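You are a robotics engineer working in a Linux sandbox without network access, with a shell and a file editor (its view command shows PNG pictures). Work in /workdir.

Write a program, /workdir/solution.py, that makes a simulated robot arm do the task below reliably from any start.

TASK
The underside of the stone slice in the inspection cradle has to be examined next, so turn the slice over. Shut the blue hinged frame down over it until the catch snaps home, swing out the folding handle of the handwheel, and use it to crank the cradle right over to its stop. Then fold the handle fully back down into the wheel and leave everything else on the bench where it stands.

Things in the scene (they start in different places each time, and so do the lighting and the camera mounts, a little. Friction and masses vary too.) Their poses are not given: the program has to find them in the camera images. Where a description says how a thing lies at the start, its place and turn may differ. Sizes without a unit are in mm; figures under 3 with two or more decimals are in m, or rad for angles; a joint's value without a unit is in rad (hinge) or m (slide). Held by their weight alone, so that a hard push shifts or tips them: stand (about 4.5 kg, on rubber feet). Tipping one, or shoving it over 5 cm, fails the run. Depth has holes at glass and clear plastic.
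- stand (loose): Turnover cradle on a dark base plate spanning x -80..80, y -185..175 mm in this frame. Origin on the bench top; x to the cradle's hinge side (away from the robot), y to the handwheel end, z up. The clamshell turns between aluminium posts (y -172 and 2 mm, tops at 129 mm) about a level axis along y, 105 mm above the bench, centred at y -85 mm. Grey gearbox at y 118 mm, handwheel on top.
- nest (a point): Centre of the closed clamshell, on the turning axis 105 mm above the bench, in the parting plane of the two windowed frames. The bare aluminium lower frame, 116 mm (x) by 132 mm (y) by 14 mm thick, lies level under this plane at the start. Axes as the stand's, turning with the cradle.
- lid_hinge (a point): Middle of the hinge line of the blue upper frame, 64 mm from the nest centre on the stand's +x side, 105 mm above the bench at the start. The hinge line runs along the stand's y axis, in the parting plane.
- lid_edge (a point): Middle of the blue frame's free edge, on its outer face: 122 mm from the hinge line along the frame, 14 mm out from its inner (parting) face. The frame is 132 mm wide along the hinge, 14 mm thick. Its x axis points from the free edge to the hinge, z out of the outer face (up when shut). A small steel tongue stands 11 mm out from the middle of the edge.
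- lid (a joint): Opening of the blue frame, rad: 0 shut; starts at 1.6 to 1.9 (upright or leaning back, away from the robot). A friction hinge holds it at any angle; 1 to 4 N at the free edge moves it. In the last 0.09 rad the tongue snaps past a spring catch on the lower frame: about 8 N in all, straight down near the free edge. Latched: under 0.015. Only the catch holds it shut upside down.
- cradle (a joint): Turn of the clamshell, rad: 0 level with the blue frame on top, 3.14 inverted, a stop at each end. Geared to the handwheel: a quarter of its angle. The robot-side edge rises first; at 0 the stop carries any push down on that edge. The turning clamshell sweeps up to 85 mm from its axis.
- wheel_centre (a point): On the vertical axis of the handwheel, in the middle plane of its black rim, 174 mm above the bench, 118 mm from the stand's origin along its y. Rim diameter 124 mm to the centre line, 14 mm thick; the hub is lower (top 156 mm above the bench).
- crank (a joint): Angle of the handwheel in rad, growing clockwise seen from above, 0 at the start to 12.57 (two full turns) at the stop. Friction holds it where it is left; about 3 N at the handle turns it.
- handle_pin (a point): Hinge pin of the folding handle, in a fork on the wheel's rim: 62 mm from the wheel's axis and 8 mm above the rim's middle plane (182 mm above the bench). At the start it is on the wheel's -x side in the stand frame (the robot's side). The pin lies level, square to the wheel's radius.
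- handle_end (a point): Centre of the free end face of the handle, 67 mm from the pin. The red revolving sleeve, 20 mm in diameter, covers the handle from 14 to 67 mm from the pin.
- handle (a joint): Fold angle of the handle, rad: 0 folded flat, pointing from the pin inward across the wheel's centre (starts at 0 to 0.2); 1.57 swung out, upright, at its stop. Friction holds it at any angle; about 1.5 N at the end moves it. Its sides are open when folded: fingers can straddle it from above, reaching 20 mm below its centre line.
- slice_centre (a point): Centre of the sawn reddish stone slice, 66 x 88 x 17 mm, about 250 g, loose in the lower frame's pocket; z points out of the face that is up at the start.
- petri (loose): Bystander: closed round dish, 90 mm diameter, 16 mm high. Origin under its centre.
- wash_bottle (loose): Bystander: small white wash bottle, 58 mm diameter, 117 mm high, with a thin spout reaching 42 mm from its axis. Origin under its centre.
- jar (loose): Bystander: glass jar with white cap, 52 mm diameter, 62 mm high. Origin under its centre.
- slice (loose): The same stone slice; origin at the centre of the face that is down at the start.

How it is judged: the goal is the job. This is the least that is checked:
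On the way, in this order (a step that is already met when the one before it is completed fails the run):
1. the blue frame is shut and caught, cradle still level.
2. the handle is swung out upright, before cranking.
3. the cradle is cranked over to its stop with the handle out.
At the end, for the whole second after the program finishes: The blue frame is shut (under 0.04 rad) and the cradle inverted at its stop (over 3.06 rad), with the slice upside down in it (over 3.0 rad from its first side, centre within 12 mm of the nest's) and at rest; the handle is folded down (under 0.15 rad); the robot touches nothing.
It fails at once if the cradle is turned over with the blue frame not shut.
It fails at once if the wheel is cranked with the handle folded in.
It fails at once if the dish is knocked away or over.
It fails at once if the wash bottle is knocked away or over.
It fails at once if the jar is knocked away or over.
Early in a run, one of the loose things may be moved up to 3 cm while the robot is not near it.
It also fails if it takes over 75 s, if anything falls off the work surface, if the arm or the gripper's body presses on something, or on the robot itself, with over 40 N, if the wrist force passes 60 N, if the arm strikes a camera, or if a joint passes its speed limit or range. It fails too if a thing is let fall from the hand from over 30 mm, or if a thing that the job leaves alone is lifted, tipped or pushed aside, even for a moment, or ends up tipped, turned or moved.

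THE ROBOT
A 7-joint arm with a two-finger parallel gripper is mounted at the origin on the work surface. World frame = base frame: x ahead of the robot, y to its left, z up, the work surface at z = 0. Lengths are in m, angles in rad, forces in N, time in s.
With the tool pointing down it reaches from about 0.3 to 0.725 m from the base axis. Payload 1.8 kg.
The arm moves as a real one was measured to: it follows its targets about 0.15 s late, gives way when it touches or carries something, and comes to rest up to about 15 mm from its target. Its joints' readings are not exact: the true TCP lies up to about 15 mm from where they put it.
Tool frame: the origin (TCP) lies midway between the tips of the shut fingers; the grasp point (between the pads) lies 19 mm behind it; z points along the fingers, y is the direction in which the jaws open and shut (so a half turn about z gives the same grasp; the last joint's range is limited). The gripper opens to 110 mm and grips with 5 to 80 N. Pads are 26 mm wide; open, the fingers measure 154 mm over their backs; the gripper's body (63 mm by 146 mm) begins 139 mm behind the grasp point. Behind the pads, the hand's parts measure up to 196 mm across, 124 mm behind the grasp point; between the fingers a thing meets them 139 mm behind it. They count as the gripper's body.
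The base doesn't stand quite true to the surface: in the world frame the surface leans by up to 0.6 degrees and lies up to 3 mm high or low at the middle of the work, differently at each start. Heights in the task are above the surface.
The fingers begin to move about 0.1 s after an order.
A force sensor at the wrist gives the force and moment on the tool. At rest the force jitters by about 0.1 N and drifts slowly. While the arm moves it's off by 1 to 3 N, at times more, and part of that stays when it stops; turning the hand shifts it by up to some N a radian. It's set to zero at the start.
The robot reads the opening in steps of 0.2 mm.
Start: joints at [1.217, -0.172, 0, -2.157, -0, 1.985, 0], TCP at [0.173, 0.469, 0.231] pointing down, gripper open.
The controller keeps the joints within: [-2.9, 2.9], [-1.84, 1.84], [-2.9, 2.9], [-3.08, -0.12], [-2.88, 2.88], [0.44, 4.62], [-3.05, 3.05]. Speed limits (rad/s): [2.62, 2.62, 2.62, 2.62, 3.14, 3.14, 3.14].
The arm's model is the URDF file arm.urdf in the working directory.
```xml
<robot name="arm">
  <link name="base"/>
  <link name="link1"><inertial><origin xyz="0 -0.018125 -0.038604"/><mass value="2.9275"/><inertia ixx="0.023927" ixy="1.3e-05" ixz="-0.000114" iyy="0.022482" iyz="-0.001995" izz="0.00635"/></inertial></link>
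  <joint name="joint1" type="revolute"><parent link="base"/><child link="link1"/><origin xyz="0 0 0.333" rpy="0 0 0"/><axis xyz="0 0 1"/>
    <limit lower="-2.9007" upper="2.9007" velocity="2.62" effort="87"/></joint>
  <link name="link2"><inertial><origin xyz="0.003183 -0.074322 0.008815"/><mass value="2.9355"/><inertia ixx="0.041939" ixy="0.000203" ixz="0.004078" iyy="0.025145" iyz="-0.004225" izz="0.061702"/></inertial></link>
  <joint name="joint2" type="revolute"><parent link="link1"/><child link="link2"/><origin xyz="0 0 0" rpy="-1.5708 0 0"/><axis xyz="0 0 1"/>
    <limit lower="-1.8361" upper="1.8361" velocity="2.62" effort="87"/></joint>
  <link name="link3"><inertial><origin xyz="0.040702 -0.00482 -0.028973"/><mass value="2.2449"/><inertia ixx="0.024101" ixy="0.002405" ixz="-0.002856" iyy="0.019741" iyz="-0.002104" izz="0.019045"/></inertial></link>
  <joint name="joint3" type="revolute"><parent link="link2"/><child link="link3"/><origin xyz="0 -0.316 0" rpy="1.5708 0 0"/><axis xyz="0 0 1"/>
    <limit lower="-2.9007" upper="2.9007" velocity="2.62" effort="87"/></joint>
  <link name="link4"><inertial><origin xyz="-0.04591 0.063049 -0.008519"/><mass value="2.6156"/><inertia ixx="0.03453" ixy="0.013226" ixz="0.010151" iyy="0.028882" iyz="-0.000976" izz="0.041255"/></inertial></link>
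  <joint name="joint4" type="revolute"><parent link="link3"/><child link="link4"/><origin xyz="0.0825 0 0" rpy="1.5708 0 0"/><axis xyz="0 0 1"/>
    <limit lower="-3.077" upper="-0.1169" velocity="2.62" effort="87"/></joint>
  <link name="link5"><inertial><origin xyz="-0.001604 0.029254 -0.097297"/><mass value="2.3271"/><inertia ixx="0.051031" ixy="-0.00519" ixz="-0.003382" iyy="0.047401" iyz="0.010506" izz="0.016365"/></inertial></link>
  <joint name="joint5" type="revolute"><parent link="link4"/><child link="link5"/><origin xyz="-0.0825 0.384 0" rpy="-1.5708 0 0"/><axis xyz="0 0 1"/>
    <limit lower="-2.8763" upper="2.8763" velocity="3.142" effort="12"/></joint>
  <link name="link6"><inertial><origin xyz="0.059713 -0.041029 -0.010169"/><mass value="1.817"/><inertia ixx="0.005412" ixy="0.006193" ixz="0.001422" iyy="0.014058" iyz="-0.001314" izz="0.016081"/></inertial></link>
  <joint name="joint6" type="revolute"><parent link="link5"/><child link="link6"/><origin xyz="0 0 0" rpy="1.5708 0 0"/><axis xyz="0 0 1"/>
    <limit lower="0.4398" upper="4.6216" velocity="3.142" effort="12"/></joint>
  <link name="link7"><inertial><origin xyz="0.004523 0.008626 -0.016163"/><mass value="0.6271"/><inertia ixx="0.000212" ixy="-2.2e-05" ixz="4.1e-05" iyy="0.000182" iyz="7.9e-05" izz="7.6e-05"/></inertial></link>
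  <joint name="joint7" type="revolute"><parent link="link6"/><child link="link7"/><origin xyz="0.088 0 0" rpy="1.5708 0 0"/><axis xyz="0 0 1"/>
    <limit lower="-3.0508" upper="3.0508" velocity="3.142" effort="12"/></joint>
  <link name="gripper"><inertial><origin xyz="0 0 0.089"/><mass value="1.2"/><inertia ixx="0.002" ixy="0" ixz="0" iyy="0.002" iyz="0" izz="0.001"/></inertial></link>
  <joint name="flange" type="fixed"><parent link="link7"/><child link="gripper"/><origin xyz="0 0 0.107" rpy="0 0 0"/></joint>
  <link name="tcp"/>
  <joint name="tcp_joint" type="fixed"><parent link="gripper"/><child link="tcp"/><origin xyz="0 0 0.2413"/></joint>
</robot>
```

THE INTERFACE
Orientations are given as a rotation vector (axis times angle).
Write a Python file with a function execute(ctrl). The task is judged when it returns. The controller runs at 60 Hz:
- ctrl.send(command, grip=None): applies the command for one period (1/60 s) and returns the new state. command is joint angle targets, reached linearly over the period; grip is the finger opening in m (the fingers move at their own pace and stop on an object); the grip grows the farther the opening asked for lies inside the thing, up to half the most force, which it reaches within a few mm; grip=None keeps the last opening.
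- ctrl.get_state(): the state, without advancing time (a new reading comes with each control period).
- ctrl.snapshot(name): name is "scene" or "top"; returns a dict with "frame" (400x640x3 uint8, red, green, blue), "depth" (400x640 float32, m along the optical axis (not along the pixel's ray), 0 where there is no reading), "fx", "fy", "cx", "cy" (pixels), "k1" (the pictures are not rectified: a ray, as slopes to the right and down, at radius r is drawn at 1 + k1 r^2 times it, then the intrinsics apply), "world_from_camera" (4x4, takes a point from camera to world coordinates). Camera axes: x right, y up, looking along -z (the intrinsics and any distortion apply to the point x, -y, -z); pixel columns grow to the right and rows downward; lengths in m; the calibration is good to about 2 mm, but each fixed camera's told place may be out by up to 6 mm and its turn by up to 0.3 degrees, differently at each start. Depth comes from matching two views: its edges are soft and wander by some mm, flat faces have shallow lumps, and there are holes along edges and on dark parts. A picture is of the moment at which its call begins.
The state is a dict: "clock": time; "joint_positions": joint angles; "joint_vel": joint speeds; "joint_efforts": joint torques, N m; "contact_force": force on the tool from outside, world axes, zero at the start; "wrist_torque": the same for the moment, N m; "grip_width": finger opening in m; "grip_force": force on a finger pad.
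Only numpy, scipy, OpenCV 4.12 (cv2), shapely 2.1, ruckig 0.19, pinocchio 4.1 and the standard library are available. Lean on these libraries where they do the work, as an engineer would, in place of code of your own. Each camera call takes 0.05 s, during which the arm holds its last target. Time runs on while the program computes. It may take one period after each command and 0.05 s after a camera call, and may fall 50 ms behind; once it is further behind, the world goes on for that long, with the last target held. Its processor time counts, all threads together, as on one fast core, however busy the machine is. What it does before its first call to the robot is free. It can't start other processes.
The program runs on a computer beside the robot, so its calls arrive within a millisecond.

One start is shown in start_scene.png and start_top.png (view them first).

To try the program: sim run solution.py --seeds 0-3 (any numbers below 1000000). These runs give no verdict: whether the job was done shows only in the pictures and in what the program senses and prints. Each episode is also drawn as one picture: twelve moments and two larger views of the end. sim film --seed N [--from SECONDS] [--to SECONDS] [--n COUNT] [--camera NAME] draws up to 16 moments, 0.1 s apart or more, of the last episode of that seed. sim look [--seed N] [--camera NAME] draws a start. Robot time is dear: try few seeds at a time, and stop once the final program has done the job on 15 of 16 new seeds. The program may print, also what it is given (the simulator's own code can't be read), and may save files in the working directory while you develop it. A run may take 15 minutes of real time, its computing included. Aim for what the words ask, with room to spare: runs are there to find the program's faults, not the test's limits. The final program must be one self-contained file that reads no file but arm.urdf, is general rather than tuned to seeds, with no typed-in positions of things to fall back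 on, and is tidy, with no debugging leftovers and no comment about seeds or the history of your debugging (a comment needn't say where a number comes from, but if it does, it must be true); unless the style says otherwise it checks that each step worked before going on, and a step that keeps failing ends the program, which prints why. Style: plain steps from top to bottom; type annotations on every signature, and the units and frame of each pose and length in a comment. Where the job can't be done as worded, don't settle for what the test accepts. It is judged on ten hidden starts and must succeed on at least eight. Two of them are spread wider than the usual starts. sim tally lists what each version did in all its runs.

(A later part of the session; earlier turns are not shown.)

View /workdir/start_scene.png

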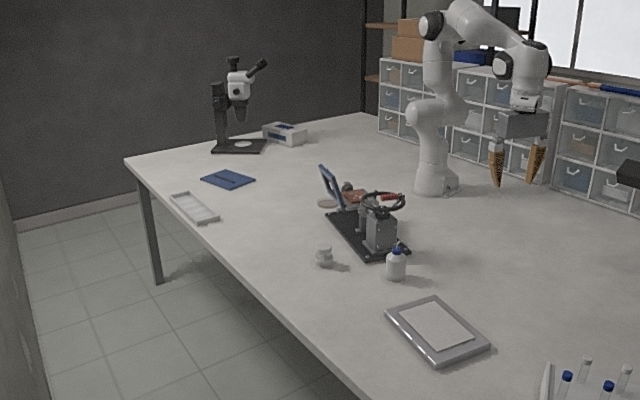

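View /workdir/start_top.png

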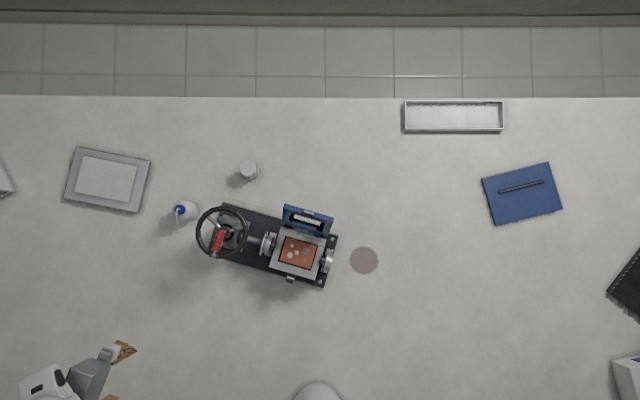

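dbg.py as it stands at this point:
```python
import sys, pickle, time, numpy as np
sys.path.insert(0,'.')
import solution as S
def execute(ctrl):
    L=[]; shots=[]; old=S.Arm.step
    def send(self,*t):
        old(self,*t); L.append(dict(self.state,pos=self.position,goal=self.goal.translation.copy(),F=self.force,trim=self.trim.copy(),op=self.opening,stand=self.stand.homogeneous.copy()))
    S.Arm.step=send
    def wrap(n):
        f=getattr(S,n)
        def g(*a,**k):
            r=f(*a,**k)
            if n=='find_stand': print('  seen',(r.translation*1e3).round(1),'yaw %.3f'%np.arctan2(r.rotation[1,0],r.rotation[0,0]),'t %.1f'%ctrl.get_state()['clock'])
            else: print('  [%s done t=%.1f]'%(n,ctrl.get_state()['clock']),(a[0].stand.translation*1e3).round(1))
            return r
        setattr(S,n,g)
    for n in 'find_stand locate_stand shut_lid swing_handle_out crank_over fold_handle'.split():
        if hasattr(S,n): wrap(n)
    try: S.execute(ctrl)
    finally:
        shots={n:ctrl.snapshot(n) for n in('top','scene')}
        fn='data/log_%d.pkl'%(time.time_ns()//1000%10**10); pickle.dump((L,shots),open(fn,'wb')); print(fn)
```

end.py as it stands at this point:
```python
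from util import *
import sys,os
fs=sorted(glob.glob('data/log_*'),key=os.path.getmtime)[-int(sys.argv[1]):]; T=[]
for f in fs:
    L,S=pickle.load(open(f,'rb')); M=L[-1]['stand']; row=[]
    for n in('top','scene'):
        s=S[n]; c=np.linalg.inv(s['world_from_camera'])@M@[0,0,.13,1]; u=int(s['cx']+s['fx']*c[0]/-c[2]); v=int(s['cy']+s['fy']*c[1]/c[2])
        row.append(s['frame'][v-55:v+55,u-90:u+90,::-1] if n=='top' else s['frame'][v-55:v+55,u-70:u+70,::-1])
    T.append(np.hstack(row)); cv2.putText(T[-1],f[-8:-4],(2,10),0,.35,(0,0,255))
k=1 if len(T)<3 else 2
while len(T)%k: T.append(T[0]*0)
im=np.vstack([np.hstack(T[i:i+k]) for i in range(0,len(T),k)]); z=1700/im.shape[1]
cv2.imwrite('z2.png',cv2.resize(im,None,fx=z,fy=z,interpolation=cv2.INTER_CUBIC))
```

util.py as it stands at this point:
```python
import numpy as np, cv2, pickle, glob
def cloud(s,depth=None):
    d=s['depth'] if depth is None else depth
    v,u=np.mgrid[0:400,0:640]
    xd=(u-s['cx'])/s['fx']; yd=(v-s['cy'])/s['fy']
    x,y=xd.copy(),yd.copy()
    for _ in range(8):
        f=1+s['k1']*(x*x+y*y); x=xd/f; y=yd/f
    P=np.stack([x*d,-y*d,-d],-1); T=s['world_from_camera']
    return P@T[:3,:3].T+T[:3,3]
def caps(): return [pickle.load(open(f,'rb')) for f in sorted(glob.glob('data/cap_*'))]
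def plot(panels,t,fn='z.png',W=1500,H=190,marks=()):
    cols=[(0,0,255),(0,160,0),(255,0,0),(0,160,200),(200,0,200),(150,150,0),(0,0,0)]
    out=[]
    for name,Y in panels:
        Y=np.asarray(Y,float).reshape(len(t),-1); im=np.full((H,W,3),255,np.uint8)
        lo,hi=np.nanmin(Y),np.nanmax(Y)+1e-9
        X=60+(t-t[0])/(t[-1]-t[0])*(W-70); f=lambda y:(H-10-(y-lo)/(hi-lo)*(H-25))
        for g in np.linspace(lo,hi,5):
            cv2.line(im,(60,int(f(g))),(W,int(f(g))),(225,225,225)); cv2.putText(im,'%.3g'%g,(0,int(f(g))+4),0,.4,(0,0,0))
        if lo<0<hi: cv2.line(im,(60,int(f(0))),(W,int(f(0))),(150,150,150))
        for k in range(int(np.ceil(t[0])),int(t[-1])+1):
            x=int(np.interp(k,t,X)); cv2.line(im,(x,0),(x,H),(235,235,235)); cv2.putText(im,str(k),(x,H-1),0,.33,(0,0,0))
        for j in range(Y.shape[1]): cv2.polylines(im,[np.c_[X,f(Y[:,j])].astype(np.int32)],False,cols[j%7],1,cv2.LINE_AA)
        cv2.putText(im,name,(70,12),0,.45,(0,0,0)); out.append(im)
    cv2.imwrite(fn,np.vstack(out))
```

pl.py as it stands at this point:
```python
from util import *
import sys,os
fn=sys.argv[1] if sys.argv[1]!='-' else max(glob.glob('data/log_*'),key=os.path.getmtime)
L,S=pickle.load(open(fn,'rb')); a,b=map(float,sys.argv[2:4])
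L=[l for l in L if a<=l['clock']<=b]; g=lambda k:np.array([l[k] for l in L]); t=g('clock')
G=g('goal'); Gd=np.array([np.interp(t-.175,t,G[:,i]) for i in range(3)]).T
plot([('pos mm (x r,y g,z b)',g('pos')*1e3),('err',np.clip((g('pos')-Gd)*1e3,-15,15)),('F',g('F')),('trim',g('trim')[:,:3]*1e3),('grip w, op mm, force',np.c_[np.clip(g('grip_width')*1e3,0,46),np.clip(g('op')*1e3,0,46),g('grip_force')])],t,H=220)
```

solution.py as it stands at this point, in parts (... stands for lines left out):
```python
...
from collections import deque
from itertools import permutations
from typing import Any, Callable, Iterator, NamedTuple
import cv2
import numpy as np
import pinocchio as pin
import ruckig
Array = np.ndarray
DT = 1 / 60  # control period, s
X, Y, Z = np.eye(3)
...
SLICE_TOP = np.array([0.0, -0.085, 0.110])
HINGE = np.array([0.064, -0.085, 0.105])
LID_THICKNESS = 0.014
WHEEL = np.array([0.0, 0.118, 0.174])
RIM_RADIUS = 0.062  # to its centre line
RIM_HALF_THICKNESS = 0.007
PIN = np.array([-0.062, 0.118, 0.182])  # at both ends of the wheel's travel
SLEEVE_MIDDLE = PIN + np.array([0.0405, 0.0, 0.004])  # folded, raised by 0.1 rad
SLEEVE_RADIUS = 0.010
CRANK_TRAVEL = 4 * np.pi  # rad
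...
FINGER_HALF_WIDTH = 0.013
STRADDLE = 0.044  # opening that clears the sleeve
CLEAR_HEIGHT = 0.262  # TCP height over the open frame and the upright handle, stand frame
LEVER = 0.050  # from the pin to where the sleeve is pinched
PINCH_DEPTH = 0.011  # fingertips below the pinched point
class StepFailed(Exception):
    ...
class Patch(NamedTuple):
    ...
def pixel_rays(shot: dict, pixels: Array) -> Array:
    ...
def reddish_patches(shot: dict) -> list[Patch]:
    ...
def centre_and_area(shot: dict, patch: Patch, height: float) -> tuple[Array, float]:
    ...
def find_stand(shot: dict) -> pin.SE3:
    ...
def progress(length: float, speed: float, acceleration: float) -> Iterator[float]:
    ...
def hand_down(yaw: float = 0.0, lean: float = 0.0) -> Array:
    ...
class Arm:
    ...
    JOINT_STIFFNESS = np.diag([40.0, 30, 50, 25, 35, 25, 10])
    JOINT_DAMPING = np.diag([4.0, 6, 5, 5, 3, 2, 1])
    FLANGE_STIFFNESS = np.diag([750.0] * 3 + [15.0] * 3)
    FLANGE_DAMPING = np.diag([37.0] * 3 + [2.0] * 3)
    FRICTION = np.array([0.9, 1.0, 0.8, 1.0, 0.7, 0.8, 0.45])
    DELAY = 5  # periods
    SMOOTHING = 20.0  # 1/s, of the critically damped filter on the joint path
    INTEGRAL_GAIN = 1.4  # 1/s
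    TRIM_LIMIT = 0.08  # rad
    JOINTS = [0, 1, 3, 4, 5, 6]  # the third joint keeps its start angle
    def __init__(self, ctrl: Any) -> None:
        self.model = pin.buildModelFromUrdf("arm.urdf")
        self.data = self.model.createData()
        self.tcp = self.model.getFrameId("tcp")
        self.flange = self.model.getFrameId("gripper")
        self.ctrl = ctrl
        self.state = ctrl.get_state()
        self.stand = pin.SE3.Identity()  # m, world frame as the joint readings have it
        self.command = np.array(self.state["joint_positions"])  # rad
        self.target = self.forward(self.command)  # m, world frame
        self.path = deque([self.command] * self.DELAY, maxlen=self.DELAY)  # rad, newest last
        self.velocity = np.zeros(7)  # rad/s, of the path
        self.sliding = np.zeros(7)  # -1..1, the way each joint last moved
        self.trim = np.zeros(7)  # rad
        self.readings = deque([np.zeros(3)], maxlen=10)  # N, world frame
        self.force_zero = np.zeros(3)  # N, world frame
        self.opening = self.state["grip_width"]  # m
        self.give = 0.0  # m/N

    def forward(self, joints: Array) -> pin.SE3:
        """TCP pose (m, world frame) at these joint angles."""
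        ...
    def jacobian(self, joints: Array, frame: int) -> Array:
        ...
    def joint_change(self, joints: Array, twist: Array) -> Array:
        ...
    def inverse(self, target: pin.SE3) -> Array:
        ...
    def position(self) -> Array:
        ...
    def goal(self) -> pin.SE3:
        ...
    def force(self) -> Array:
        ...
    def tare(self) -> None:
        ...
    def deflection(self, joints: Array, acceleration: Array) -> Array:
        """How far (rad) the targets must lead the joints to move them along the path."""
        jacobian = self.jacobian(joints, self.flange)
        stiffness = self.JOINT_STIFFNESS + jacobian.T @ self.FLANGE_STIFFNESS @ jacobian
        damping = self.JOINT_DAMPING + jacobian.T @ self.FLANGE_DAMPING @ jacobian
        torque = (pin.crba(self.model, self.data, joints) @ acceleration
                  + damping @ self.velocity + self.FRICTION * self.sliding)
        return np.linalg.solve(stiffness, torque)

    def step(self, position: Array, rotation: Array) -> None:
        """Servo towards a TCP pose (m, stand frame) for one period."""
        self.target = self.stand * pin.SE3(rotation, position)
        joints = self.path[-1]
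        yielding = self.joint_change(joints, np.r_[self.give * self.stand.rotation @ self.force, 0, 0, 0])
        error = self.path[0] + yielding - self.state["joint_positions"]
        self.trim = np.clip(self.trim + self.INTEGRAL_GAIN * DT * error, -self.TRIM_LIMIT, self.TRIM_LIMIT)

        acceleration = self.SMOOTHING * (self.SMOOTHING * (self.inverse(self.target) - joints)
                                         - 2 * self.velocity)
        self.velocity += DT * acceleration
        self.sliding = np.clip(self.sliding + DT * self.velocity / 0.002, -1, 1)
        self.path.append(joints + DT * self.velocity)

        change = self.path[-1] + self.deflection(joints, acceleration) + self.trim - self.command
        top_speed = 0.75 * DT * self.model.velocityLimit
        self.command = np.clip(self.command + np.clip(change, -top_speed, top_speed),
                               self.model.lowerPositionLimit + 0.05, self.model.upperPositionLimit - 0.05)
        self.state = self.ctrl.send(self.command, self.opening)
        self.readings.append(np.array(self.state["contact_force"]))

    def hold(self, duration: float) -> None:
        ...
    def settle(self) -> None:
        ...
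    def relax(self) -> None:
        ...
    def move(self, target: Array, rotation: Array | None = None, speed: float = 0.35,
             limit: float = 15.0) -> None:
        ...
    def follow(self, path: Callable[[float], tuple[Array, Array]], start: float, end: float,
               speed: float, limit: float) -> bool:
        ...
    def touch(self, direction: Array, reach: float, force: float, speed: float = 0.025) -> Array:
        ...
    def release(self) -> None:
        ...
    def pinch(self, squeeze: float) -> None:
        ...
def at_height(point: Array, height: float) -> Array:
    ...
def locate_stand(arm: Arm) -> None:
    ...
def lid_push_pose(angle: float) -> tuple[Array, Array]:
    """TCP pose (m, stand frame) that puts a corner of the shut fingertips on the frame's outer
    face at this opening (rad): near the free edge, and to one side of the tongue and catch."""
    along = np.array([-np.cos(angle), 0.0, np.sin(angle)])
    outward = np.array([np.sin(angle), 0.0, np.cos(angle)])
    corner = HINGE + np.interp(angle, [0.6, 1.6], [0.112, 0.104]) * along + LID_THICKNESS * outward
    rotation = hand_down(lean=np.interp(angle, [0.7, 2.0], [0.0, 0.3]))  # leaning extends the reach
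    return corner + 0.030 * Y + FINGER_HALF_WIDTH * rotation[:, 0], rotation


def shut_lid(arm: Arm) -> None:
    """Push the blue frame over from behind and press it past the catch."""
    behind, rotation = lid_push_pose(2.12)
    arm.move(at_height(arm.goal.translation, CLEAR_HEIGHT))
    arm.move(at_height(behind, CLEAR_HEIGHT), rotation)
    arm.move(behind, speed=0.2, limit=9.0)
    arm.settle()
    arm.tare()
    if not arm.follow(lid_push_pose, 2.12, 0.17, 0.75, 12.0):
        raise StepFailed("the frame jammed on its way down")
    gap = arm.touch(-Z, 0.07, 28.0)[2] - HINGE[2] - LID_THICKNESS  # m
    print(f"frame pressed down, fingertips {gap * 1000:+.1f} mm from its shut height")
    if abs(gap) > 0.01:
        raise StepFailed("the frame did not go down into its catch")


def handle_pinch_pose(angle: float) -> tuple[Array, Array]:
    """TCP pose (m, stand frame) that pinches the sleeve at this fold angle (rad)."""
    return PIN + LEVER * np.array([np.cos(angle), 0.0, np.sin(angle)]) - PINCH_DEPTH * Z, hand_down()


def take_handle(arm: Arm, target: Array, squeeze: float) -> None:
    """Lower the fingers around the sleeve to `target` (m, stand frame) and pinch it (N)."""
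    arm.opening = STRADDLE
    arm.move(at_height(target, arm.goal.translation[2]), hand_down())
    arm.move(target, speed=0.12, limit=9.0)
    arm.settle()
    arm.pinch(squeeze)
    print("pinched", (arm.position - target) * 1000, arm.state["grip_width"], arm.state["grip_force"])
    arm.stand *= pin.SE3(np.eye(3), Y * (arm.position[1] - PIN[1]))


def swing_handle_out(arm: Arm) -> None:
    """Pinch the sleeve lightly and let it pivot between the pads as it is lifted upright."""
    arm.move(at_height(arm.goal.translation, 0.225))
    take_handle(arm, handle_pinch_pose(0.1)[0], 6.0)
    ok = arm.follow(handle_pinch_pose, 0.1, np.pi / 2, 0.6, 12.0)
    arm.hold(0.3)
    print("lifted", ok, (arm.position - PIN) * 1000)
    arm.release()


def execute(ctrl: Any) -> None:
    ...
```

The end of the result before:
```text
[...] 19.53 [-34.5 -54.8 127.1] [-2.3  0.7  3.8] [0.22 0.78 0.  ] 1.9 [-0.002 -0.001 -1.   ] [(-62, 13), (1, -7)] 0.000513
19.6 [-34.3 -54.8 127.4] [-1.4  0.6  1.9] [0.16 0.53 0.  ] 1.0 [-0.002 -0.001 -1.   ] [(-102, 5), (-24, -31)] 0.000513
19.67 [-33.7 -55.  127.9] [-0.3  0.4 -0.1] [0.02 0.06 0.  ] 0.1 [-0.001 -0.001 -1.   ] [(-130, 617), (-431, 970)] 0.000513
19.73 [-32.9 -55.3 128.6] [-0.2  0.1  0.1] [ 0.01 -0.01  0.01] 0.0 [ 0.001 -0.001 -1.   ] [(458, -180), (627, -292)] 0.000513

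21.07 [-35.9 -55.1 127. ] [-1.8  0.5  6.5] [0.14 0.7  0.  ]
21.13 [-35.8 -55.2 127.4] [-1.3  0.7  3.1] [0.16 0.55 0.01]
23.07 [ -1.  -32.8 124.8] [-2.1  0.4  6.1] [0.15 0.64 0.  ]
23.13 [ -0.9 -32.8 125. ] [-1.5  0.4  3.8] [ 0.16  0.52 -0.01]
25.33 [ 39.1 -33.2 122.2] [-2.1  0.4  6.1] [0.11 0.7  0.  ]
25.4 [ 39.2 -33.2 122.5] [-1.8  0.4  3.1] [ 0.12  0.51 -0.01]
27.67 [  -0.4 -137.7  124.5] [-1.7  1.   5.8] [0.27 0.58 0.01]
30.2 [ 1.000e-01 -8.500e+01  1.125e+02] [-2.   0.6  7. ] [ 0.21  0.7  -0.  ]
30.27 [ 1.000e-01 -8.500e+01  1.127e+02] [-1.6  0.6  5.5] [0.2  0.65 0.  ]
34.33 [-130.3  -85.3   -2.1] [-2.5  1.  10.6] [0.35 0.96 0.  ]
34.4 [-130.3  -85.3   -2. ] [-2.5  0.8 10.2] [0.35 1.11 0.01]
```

```bash
cd /workdir; cat > exp2.py <<'E'
import sys; sys.path.insert(0,'.')
import dbg, solution as S, numpy as np
def ex(ctrl):
    arm=S.Arm(ctrl); S.locate_stand(arm); S.shut_lid(arm)
    arm.move(S.at_height(arm.goal.translation,.14),limit=60)
    for p in ([-.04,-.085,.14],):
        p=np.array(p); arm.move(S.at_height(p,.14)); arm.move(p); arm.settle(); arm.tare()
        for i in range(150):
            p=p+[.0002*arm.force[0]*.3,0,-.02/60]; arm.step(p,S.hand_down())
            if i%6==0 and arm.force[2]>1: print((arm.position*1e3).round(1),arm.force.round(1))
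            if arm.force[2]>30: break
        arm.relax()
        arm.move(S.at_height(p,.14),limit=60)
    arm.hold(.2)
def execute(ctrl):
    S.execute=ex; dbg.execute(ctrl)
E
sim run exp2.py --seeds 0-1;  python end.py 2
```

```text
seed 0: ran (24.57 s)
  peaks (forces smoothed over 0.04 s; joint_speed as a share of its limit): {'wrist_N': 33.6, 'joint_speed': 0.67}
  printed:
      seen [531.1  35.7   0. ] yaw 0.138 t 0.1
      seen [531.4  35.5   0. ] yaw 0.137 t 1.6
      [locate_stand done t=11.9] [534.2  32.7  10. ]
    frame pressed down, fingertips +5.9 mm from its shut height
      [shut_lid done t=19.1] [534.2  32.7  10. ]
    [-41.4 -85.2 127.6] [-1.   0.4  3.3]
    [-41.4 -85.2 127.4] [-1.   0.4  4.2]
    [-41.4 -85.2 127.1] [-1.5  0.6  6.9]
    [-41.4 -85.2 126.9] [-1.9  0.6  9.6]
    [-41.5 -85.2 126.6] [-2.3  0.7 12.2]
    [-41.5 -85.2 126.4] [-2.5  0.8 14.7]
    [-41.6 -85.1 126.2] [-2.6  0.9 17.3]
    [-41.7 -85.1 125.9] [-2.9  1.  20.3]
    [-41.8 -85.1 125.7] [-2.8  1.5 23.3]
    [-41.9 -85.1 125.4] [-2.9  1.8 26.7]
    [-42.  -85.1 125.2] [-3.1  2.1 30.1]
    data/log_7783270814.pkl
seed 1: ran (25.78 s)
  peaks (forces smoothed over 0.04 s; joint_speed as a share of its limit): {'wrist_N': 32.64, 'joint_speed': 0.64}
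  printed:
      seen [545.8  43.8   0. ] yaw -0.204 t 0.1
      seen [546.   43.4   0. ] yaw -0.206 t 1.9
      [locate_stand done t=13.2] [558.3  32.9   7.9]
    frame pressed down, fingertips +6.5 mm from its shut height
      [shut_lid done t=20.4] [558.3  32.9   7.9]
    [-41.4 -85.6 128.1] [ 0.3 -0.3  4.3]
    [-41.4 -85.6 128.1] [ 0.3 -0.1  4.5]
    [-41.3 -85.6 127.9] [-0.2 -0.2  5.8]
    [-41.3 -85.6 127.6] [-0.9 -0.4  8.5]
    [-41.3 -85.6 127.3] [-1.5 -0.5 11.4]
    [-41.4 -85.5 127. ] [-2.4 -0.8 15. ]
    [-41.4 -85.5 126.7] [-3.2 -0.9 19. ]
    [-41.4 -85.5 126.3] [-4.  -1.1 23.2]
    [-41.5 -85.5 126.1] [-4.5 -1.5 26.9]
    [-41.6 -85.4 125.8] [-4.2 -1.9 29.9]
    data/log_7784616943.pkl
seed 0 drawn, picture: /workdir/pics/film_12_0.png
seed 1 drawn, picture: /workdir/pics/film_12_1.png
2 run
```

View /workdir/z2.png

```bash
cd /workdir; python - <<'E'
from util import *
import solution as S
out=[]
for d in caps():
    s=d['top'][0]; T=S.find_stand(s); f=np.mean([x['frame'] for x in d['top']],0).astype(np.float32)
    x,y=np.meshgrid(np.linspace(.1,-.1,500),np.linspace(.015,-.185,500),indexing='ij')
    P=np.stack([x,y,0*x+.11,0*x+1],-1)@(np.linalg.inv(s['world_from_camera'])@T.homogeneous).T
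    a,b=P[...,0]/-P[...,2],P[...,1]/P[...,2]; k=1+s['k1']*(a*a+b*b)
    im=cv2.remap(f,(s['cx']+s['fx']*a*k).astype(np.float32),(s['cy']+s['fy']*b*k).astype(np.float32),cv2.INTER_LANCZOS4)
    im=np.clip(im[...,::-1]*1.4,0,255).astype(np.uint8).copy(); cv2.rectangle(im,(250-165,250-145),(250+165,250+145),(0,255,0)); out.append(im)
cv2.imwrite('z.png',np.vstack([np.hstack(out[:3]),np.hstack(out[3:])]))
E
```

View /workdir/z.png

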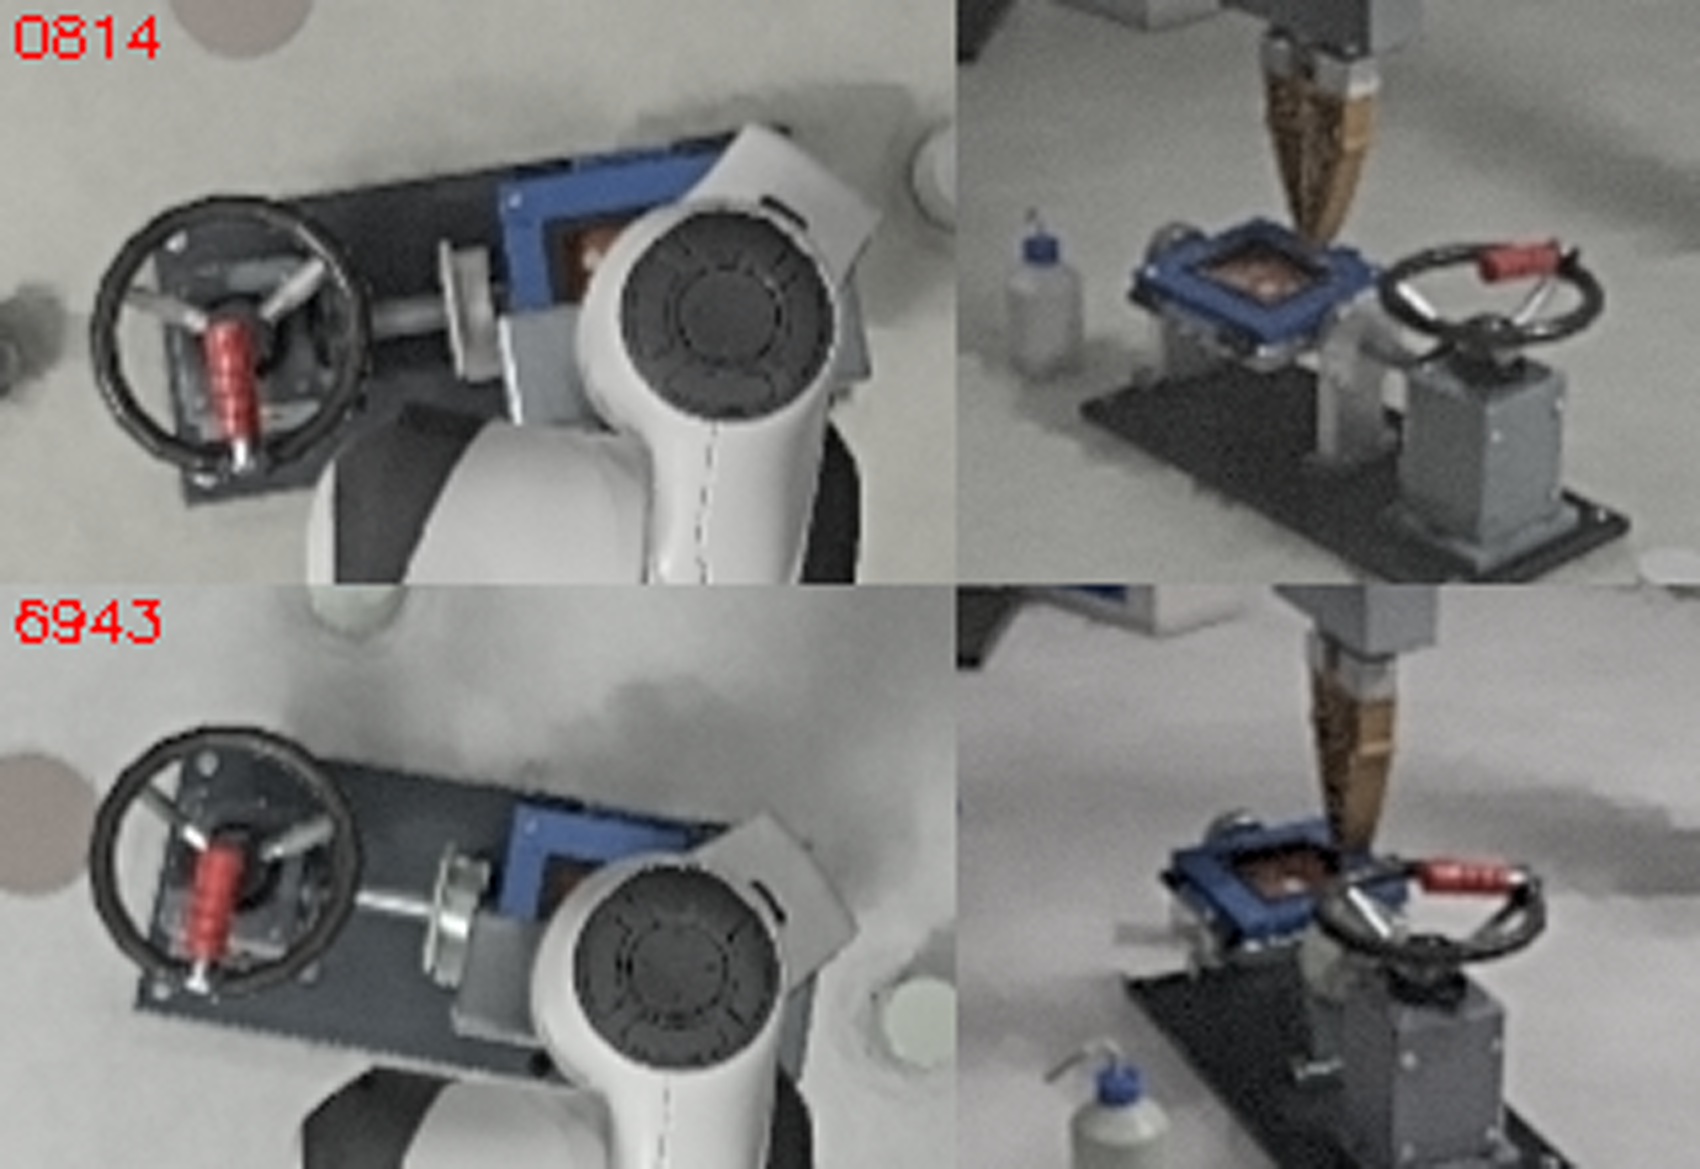

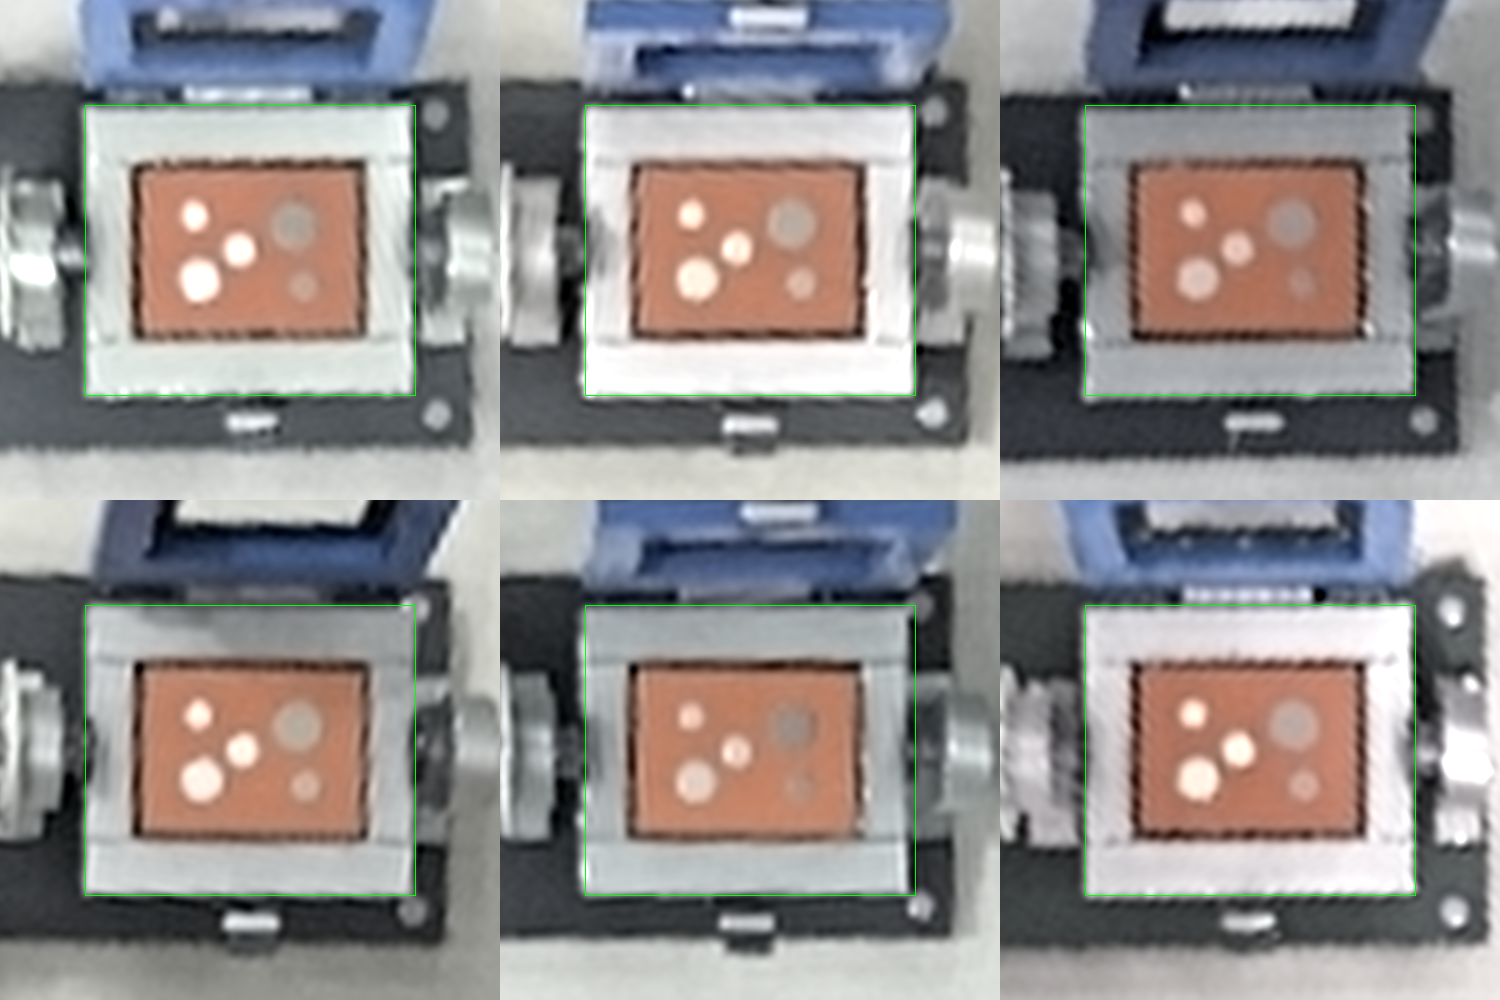

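```bash
cd /workdir; python - <<'E'
from util import *
import solution as S
def prof(s,T):
    P=(cloud(s)-T[:3,3])@T[:3,:3]; ok=s['depth']>0; P=P[ok]
    def z(x0,x1,y0,y1): 
        k=(P[:,0]>x0/1e3)&(P[:,0]<x1/1e3)&(P[:,1]>y0/1e3-.085)&(P[:,1]<y1/1e3-.085)&(P[:,2]>.08); return np.median(P[k,2])*1e3 if k.any() else np.nan
    k=(abs(P[:,0])<.25)&(abs(P[:,1])<.3)&(abs(P[:,2])<.02)&(abs(P[:,0])>.1); t=np.median(P[k,2])*1e3
    return (np.array([z(-20,20,-30,30),z(-52,-42,-50,50),z(42,52,-50,50),z(-40,40,52,60),z(-40,40,-60,-52)])-t).round(1)
for d in caps():
    T=S.find_stand(d['top'][0]).homogeneous; print(np.mean([prof(s,T) for s in d['top']],0).round(1))
L,Sh=pickle.load(open('data/log_7684369643.pkl','rb')); T=L[150]['stand']; print('closed',prof(Sh['top'],T))
E
```

```text
[111.7 104.4 103.9  99.5 104. ]
[110.7 103.9 102.3 102.7 104. ]
[112.  104.4 102.  101.9 104.2]
[111.9 103.8 105.3 106.2 103.8]
[115.  104.6 103.4 103.4 102.6]
[111.8 103.8 105.7 106.2 103.4]
closed [112.4 125.4 117.5 120.8 122.5]
```

```bash
cd /workdir; cat > exp2.py <<'E'
import sys; sys.path.insert(0,'.')
import dbg, solution as S, numpy as np
def ex(ctrl):
    arm=S.Arm(ctrl); S.locate_stand(arm); S.shut_lid(arm)
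    arm.move(S.at_height(arm.goal.translation,.14),limit=60)
    for p,v,lim,T in (([-.042,-.06,.15],.12,14,0),([-.042,-.06,.135],.02,14,2),([-.042,-.06,.135],.02,46,0)):
        print('---',v,lim)
        p=np.array(p); arm.move(p,limit=60); arm.settle(); arm.tare()
        for i in range(200):
            p=p+[.0002*arm.force[0]*.3,0,-v/60]; arm.step(p,S.hand_down())
            if (v>.1 or i%6==0) and arm.force[2]>1: print((arm.position*1e3).round(1),arm.force.round(1))
            if arm.force[2]>lim: break
        arm.relax()
        for i in range(T*60):
            p=arm.goal.translation+[.0001*arm.force[0],.0001*arm.force[1],.0001*(arm.force[2]-14)]; arm.step(p,S.hand_down())
            if i%12==0: print('h',(arm.position*1e3).round(1),arm.force.round(1))
        arm.move(S.at_height(p,.14),limit=60)
    arm.hold(.2)
def execute(ctrl):
    S.execute=ex; dbg.execute(ctrl)
E
sed -i 's/0.07, 28.0/0.07, 6.0/' solution.py; sim run exp2.py --seeds 2
```

```text
seed 2: ran (29.55 s)
  peaks (forces smoothed over 0.04 s; joint_speed as a share of its limit): {'wrist_N': 45.13, 'joint_speed': 0.64}
  printed:
      seen [568.  -61.3   0. ] yaw -0.426 t 0.1
      seen [568.2 -61.    0. ] yaw -0.427 t 2.0
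      [locate_stand done t=12.5] [566.6 -64.9   7. ]
    frame pressed down, fingertips +7.2 mm from its shut height
      [shut_lid done t=18.9] [566.6 -64.9   7. ]
    --- 0.12 14
    [-43.  -60.4 149. ] [0.9 0.3 1. ]
    [-43.5 -60.5 148.4] [0.7 0.2 1.4]
    [-43.9 -60.6 147.6] [0.3 0.1 1.4]
    [-44.1 -60.7 146.6] [-0.   0.1  1.4]
    [-44.3 -60.7 145.4] [-0.1  0.1  1.2]
    [-43.4 -60.5 125.3] [-1.7  0.4  8.5]
    [-43.3 -60.5 124.3] [-4.9 -0.3 20.4]
    --- 0.02 14
    [-42.4 -60.3 126.5] [-1.2 -0.4  4.7]
    [-42.5 -60.3 126.5] [-1.1 -0.4  5.1]
    [-42.5 -60.3 126.2] [-1.4 -0.5  7.1]
    [-42.5 -60.3 125.9] [-1.8 -0.5  9.9]
    [-42.5 -60.3 125.6] [-2.6 -0.6 13.1]
    h [-42.6 -60.3 125.5] [-2.8 -0.8 14.8]
    h [-42.8 -60.3 126.3] [2.1 0.1 2.8]
    h [-42.1 -60.1 125.2] [-3.5 -0.8 18. ]
    h [-42.6 -60.3 125.5] [ 0.4  0.3 14.1]
    h [-42.9 -60.3 125.5] [ 2.9  1.1 13.1]
    h [-42.1 -60.1 125. ] [-4.2 -0.9 21.8]
    h [-42.5 -60.1 125.4] [-0.3 -0.6 13.9]
    h [-42.6 -60.1 125.4] [ 0.5 -0.6 15. ]
    h [-42.6 -60.1 125.4] [ 0.8 -0.5 14.1]
    h [-42.6 -60.2 125.4] [ 0.7 -0.2 14. ]
    --- 0.02 46
    [-45.3 -60.1 126.8] [0.2 0.  1. ]
    [-45.1 -60.1 126.7] [-0.7 -0.1  3.5]
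    [-45.1 -60.1 126.5] [-1.1 -0.1  5. ]
    [-45.1 -60.1 126.2] [-1.8 -0.1  7.7]
    [-45.1 -60.1 125.9] [-2.5 -0.2 10.5]
    [-45.1 -60.1 125.6] [-3.2 -0.5 13.9]
    [-45.1 -60.1 125.2] [-3.8 -0.8 17.4]
    [-45.2 -60.  125. ] [-4.  -1.1 20.3]
    [-45.3 -60.  124.8] [-3.9 -1.3 22.7]
    [-45.5 -60.  124.6] [-3.7 -1.4 24.9]
    [-45.6 -59.9 124.3] [-3.3 -1.6 27.3]
    [-45.7 -59.9 124.1] [-3.  -1.9 30. ]
    [-45.9 -59.8 123.8] [-2.9 -2.1 32.1]
    [-48.8 -60.  115.4] [ 1.1 -0.5 16.6]
    data/log_7918238467.pkl
seed 2 drawn, picture: /workdir/pics/film_13_2.png
1 run
```

```bash
cd /workdir; python - <<'E'
from util import *
L,S=pickle.load(open('data/log_7918238467.pkl','rb'))
for l in L:
    if l['clock']>26 and l['F'][2]>10 and l['pos'][2]<.1243: print(round(l['clock'],2),(l['pos']*1e3).round(1),(l['stand'][:3,:3].T@l['contact_force']).round(1),round(l['grip_force'],1))
s=open('solution.py').read()
s=s.replace('''        self.give = 0.0  # m/N

    def forward''','''        self.give = 0.0  # m/N
        self.push = np.zeros(3)  # N, stand frame, exerted on top of following the path

    def forward''')
s=s.replace('''                  + damping @ self.velocity + self.FRICTION * self.sliding)''','''                  + damping @ self.velocity + self.FRICTION * self.sliding
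                  + self.jacobian(joints, self.tcp)[:3].T @ self.stand.rotation @ self.push)''')
s=s.replace('''np.r_[self.give * self.stand.rotation @ self.force, 0, 0, 0])''','''np.r_[self.give * self.stand.rotation @ (self.force + self.push), 0, 0, 0])''')
a=s.index('    gap = arm.touch(-Z, 0.07'); b=s.index('def handle_pinch_pose')
s=s[:a]+'''    arm.move(at_height(arm.goal.translation, HINGE[2] + LID_THICKNESS + 0.008), speed=0.04, limit=30)
    goal = arm.goal
    peak = 0
    for push in np.arange(0.0, 48.0, 30 * DT):
        arm.push = -push * Z
        arm.step(goal.translation, goal.rotation)
        gap = arm.position[2] + 0.00009 * arm.force[2] - HINGE[2] - LID_THICKNESS  # m
        if gap < 0.002:
            break
        peak = max(peak, arm.force[2])
    print("snap", push, peak, gap)
    arm.push = -10 * Z
    arm.relax()
    arm.hold(0.4)
    gap = arm.position[2] + 0.00009 * arm.force[2] - HINGE[2] - LID_THICKNESS  # m
    print(f"frame pressed down, fingertips {gap * 1000:+.1f} mm from its shut height", arm.force)
    arm.push = np.zeros(3)
    arm.move(at_height(arm.goal.translation, 0.225), limit=40)
    if abs(gap) > 0.004:
        raise StepFailed("the frame did not go down into its catch")


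'''+s[b:]
s=s.replace('''    arm.move(at_height(arm.goal.translation, 0.225))
    take_handle''','''    take_handle''').replace("[0.112, 0.104]","[0.117, 0.104]")
open('solution.py','w').write(s)
E
sim run dbg.py --seeds 0-1; python pl.py - 16 75
```

View /workdir/z.png

```text
27.17 [-45.6 -59.9 124.3] [-3.4 -2.3 28.9] 14.4
27.18 [-45.7 -59.9 124.2] [-3.6 -2.2 29.4] 14.6
27.2 [-45.7 -59.9 124.2] [-3.5 -2.4 29.7] 14.9
27.22 [-45.7 -59.9 124.2] [-3.4 -2.3 30.1] 15.1
27.23 [-45.7 -59.9 124.1] [-3.4 -2.5 30.8] 15.4
27.25 [-45.8 -59.9 124.1] [-3.4 -2.4 31.3] 15.6
27.27 [-45.8 -59.8 124. ] [-3.5 -2.5 31.8] 15.9
27.28 [-45.8 -59.8 124. ] [-3.5 -2.5 32.2] 16.2
27.3 [-45.8 -59.8 123.9] [-3.5 -2.7 33.1] 16.5
27.32 [-45.9 -59.8 123.9] [-3.5 -2.6 33.7] 16.8
27.33 [-45.9 -59.8 123.8] [-2.9 -2.5 30.2] 14.4
27.35 [-46.  -59.8 123.5] [-2.2 -2.2 28.3] 13.4
27.37 [-46.2 -59.8 123. ] [-1.4 -1.7 23.4] 10.1
27.38 [-46.5 -59.9 122.1] [ 1.2 -0.9 15.6] 6.0
27.4 [-47.1 -59.9 120.6] [ 2.8 -0.4  8.4] 1.4
27.43 [-48.8 -60.  115.4] [-1.4 -2.2 36.4] 23.1
27.45 [-47.9 -59.6 114.1] [-12.1  -5.1  61.3] 35.5
27.47 [-47.7 -59.6 114.1] [-12.7  -5.8  56.6] 31.0
27.48 [-47.6 -59.6 114.9] [-10.   -4.9  44.1] 22.0
27.5 [-47.8 -59.6 115.6] [-7.3 -4.1 33.4] 15.7
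27.52 [-47.9 -59.7 116. ] [-4.7 -3.2 29. ] 13.0
27.53 [-48.3 -59.8 115.9] [-2.  -2.9 28.6] 13.7
27.55 [-48.1 -59.8 116.1] [-3.4 -2.7 27.4] 15.2
27.57 [-47.5 -59.7 116.6] [-5.8 -2.9 21.8] 12.2
27.58 [-47.5 -59.7 116.9] [-4.  -2.6 18.9] 8.6
27.6 [-48.1 -59.8 117. ] [-0.1 -2.1 15.7] 7.0
27.62 [-48.4 -59.9 117. ] [ 1.4 -1.4 15.5] 7.2
27.63 [-48.3 -59.9 116.8] [ 0.6 -1.6 18.2] 8.9
27.65 [-48.1 -59.8 116.6] [-1.  -2.1 21.7] 11.1
27.67 [-48.  -59.8 116.4] [-1.5 -2.1 23.4] 12.4
27.68 [-48.  -59.8 116.5] [-1.4 -2.  22.1] 11.7
27.7 [-48.  -59.8 116.8] [-0.6 -2.  18.7] 9.6
27.72 [-48.  -59.8 117.1] [ 0.4 -1.5 15.1] 7.4
27.73 [-48.1 -59.8 117.4] [ 1.2 -1.3 11.7] 5.6
27.75 [-48.1 -59.8 117.6] [ 1.9 -1.2  9.3] 4.3
seed 0: ran (29.85 s)
  peaks (forces smoothed over 0.04 s; joint_speed as a share of its limit): {'wrist_N': 53.65, 'joint_speed': 0.67}
  printed:
      seen [531.1  35.7   0. ] yaw 0.138 t 0.1
      seen [531.4  35.5   0. ] yaw 0.137 t 1.6
      [locate_stand done t=11.9] [534.2  32.7  10. ]
    snap 45.5 38.87016723105579 -0.00033709021049134653
    frame pressed down, fingertips +0.6 mm from its shut height [-1.72844054  0.59345701  8.96109276]
      [shut_lid done t=20.9] [534.2  32.7  10. ]
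    pinched [-1.05887120e-02 -8.69209357e-01  7.52685211e-04] 0.0171 29.459983735287096
    lifted True [11.36074567 -0.47446249 37.74642333]
      [swing_handle_out done t=27.7] [534.3  31.9  10. ]
    data/log_7994767015.pkl
seed 1: ran (30.12 s)
  peaks (forces smoothed over 0.04 s; joint_speed as a share of its limit): {'wrist_N': 51.18, 'joint_speed': 0.64}
  printed:
      seen [545.8  43.8   0. ] yaw -0.204 t 0.1
      seen [546.   43.4   0. ] yaw -0.206 t 1.9
      [locate_stand done t=13.2] [558.3  32.9   7.9]
    snap 42.0 37.212470911104596 0.0011675604522851917
    frame pressed down, fingertips +1.1 mm from its shut height [-1.8323848   0.10653249  9.85881132]
      [shut_lid done t=22.1] [558.3  32.9   7.9]
    pinched [-0.34793395 -0.5111724  -0.24112625] 0.0171 29.524778595368844
    lifted False [35.04821544 -0.13640548 21.40019863]
      [swing_handle_out done t=27.9] [558.2  32.4   7.9]
    data/log_7995505421.pkl
seed 0 drawn, picture: /workdir/pics/film_15_0.png
seed 1 drawn, picture: /workdir/pics/film_15_1.png
2 run
```

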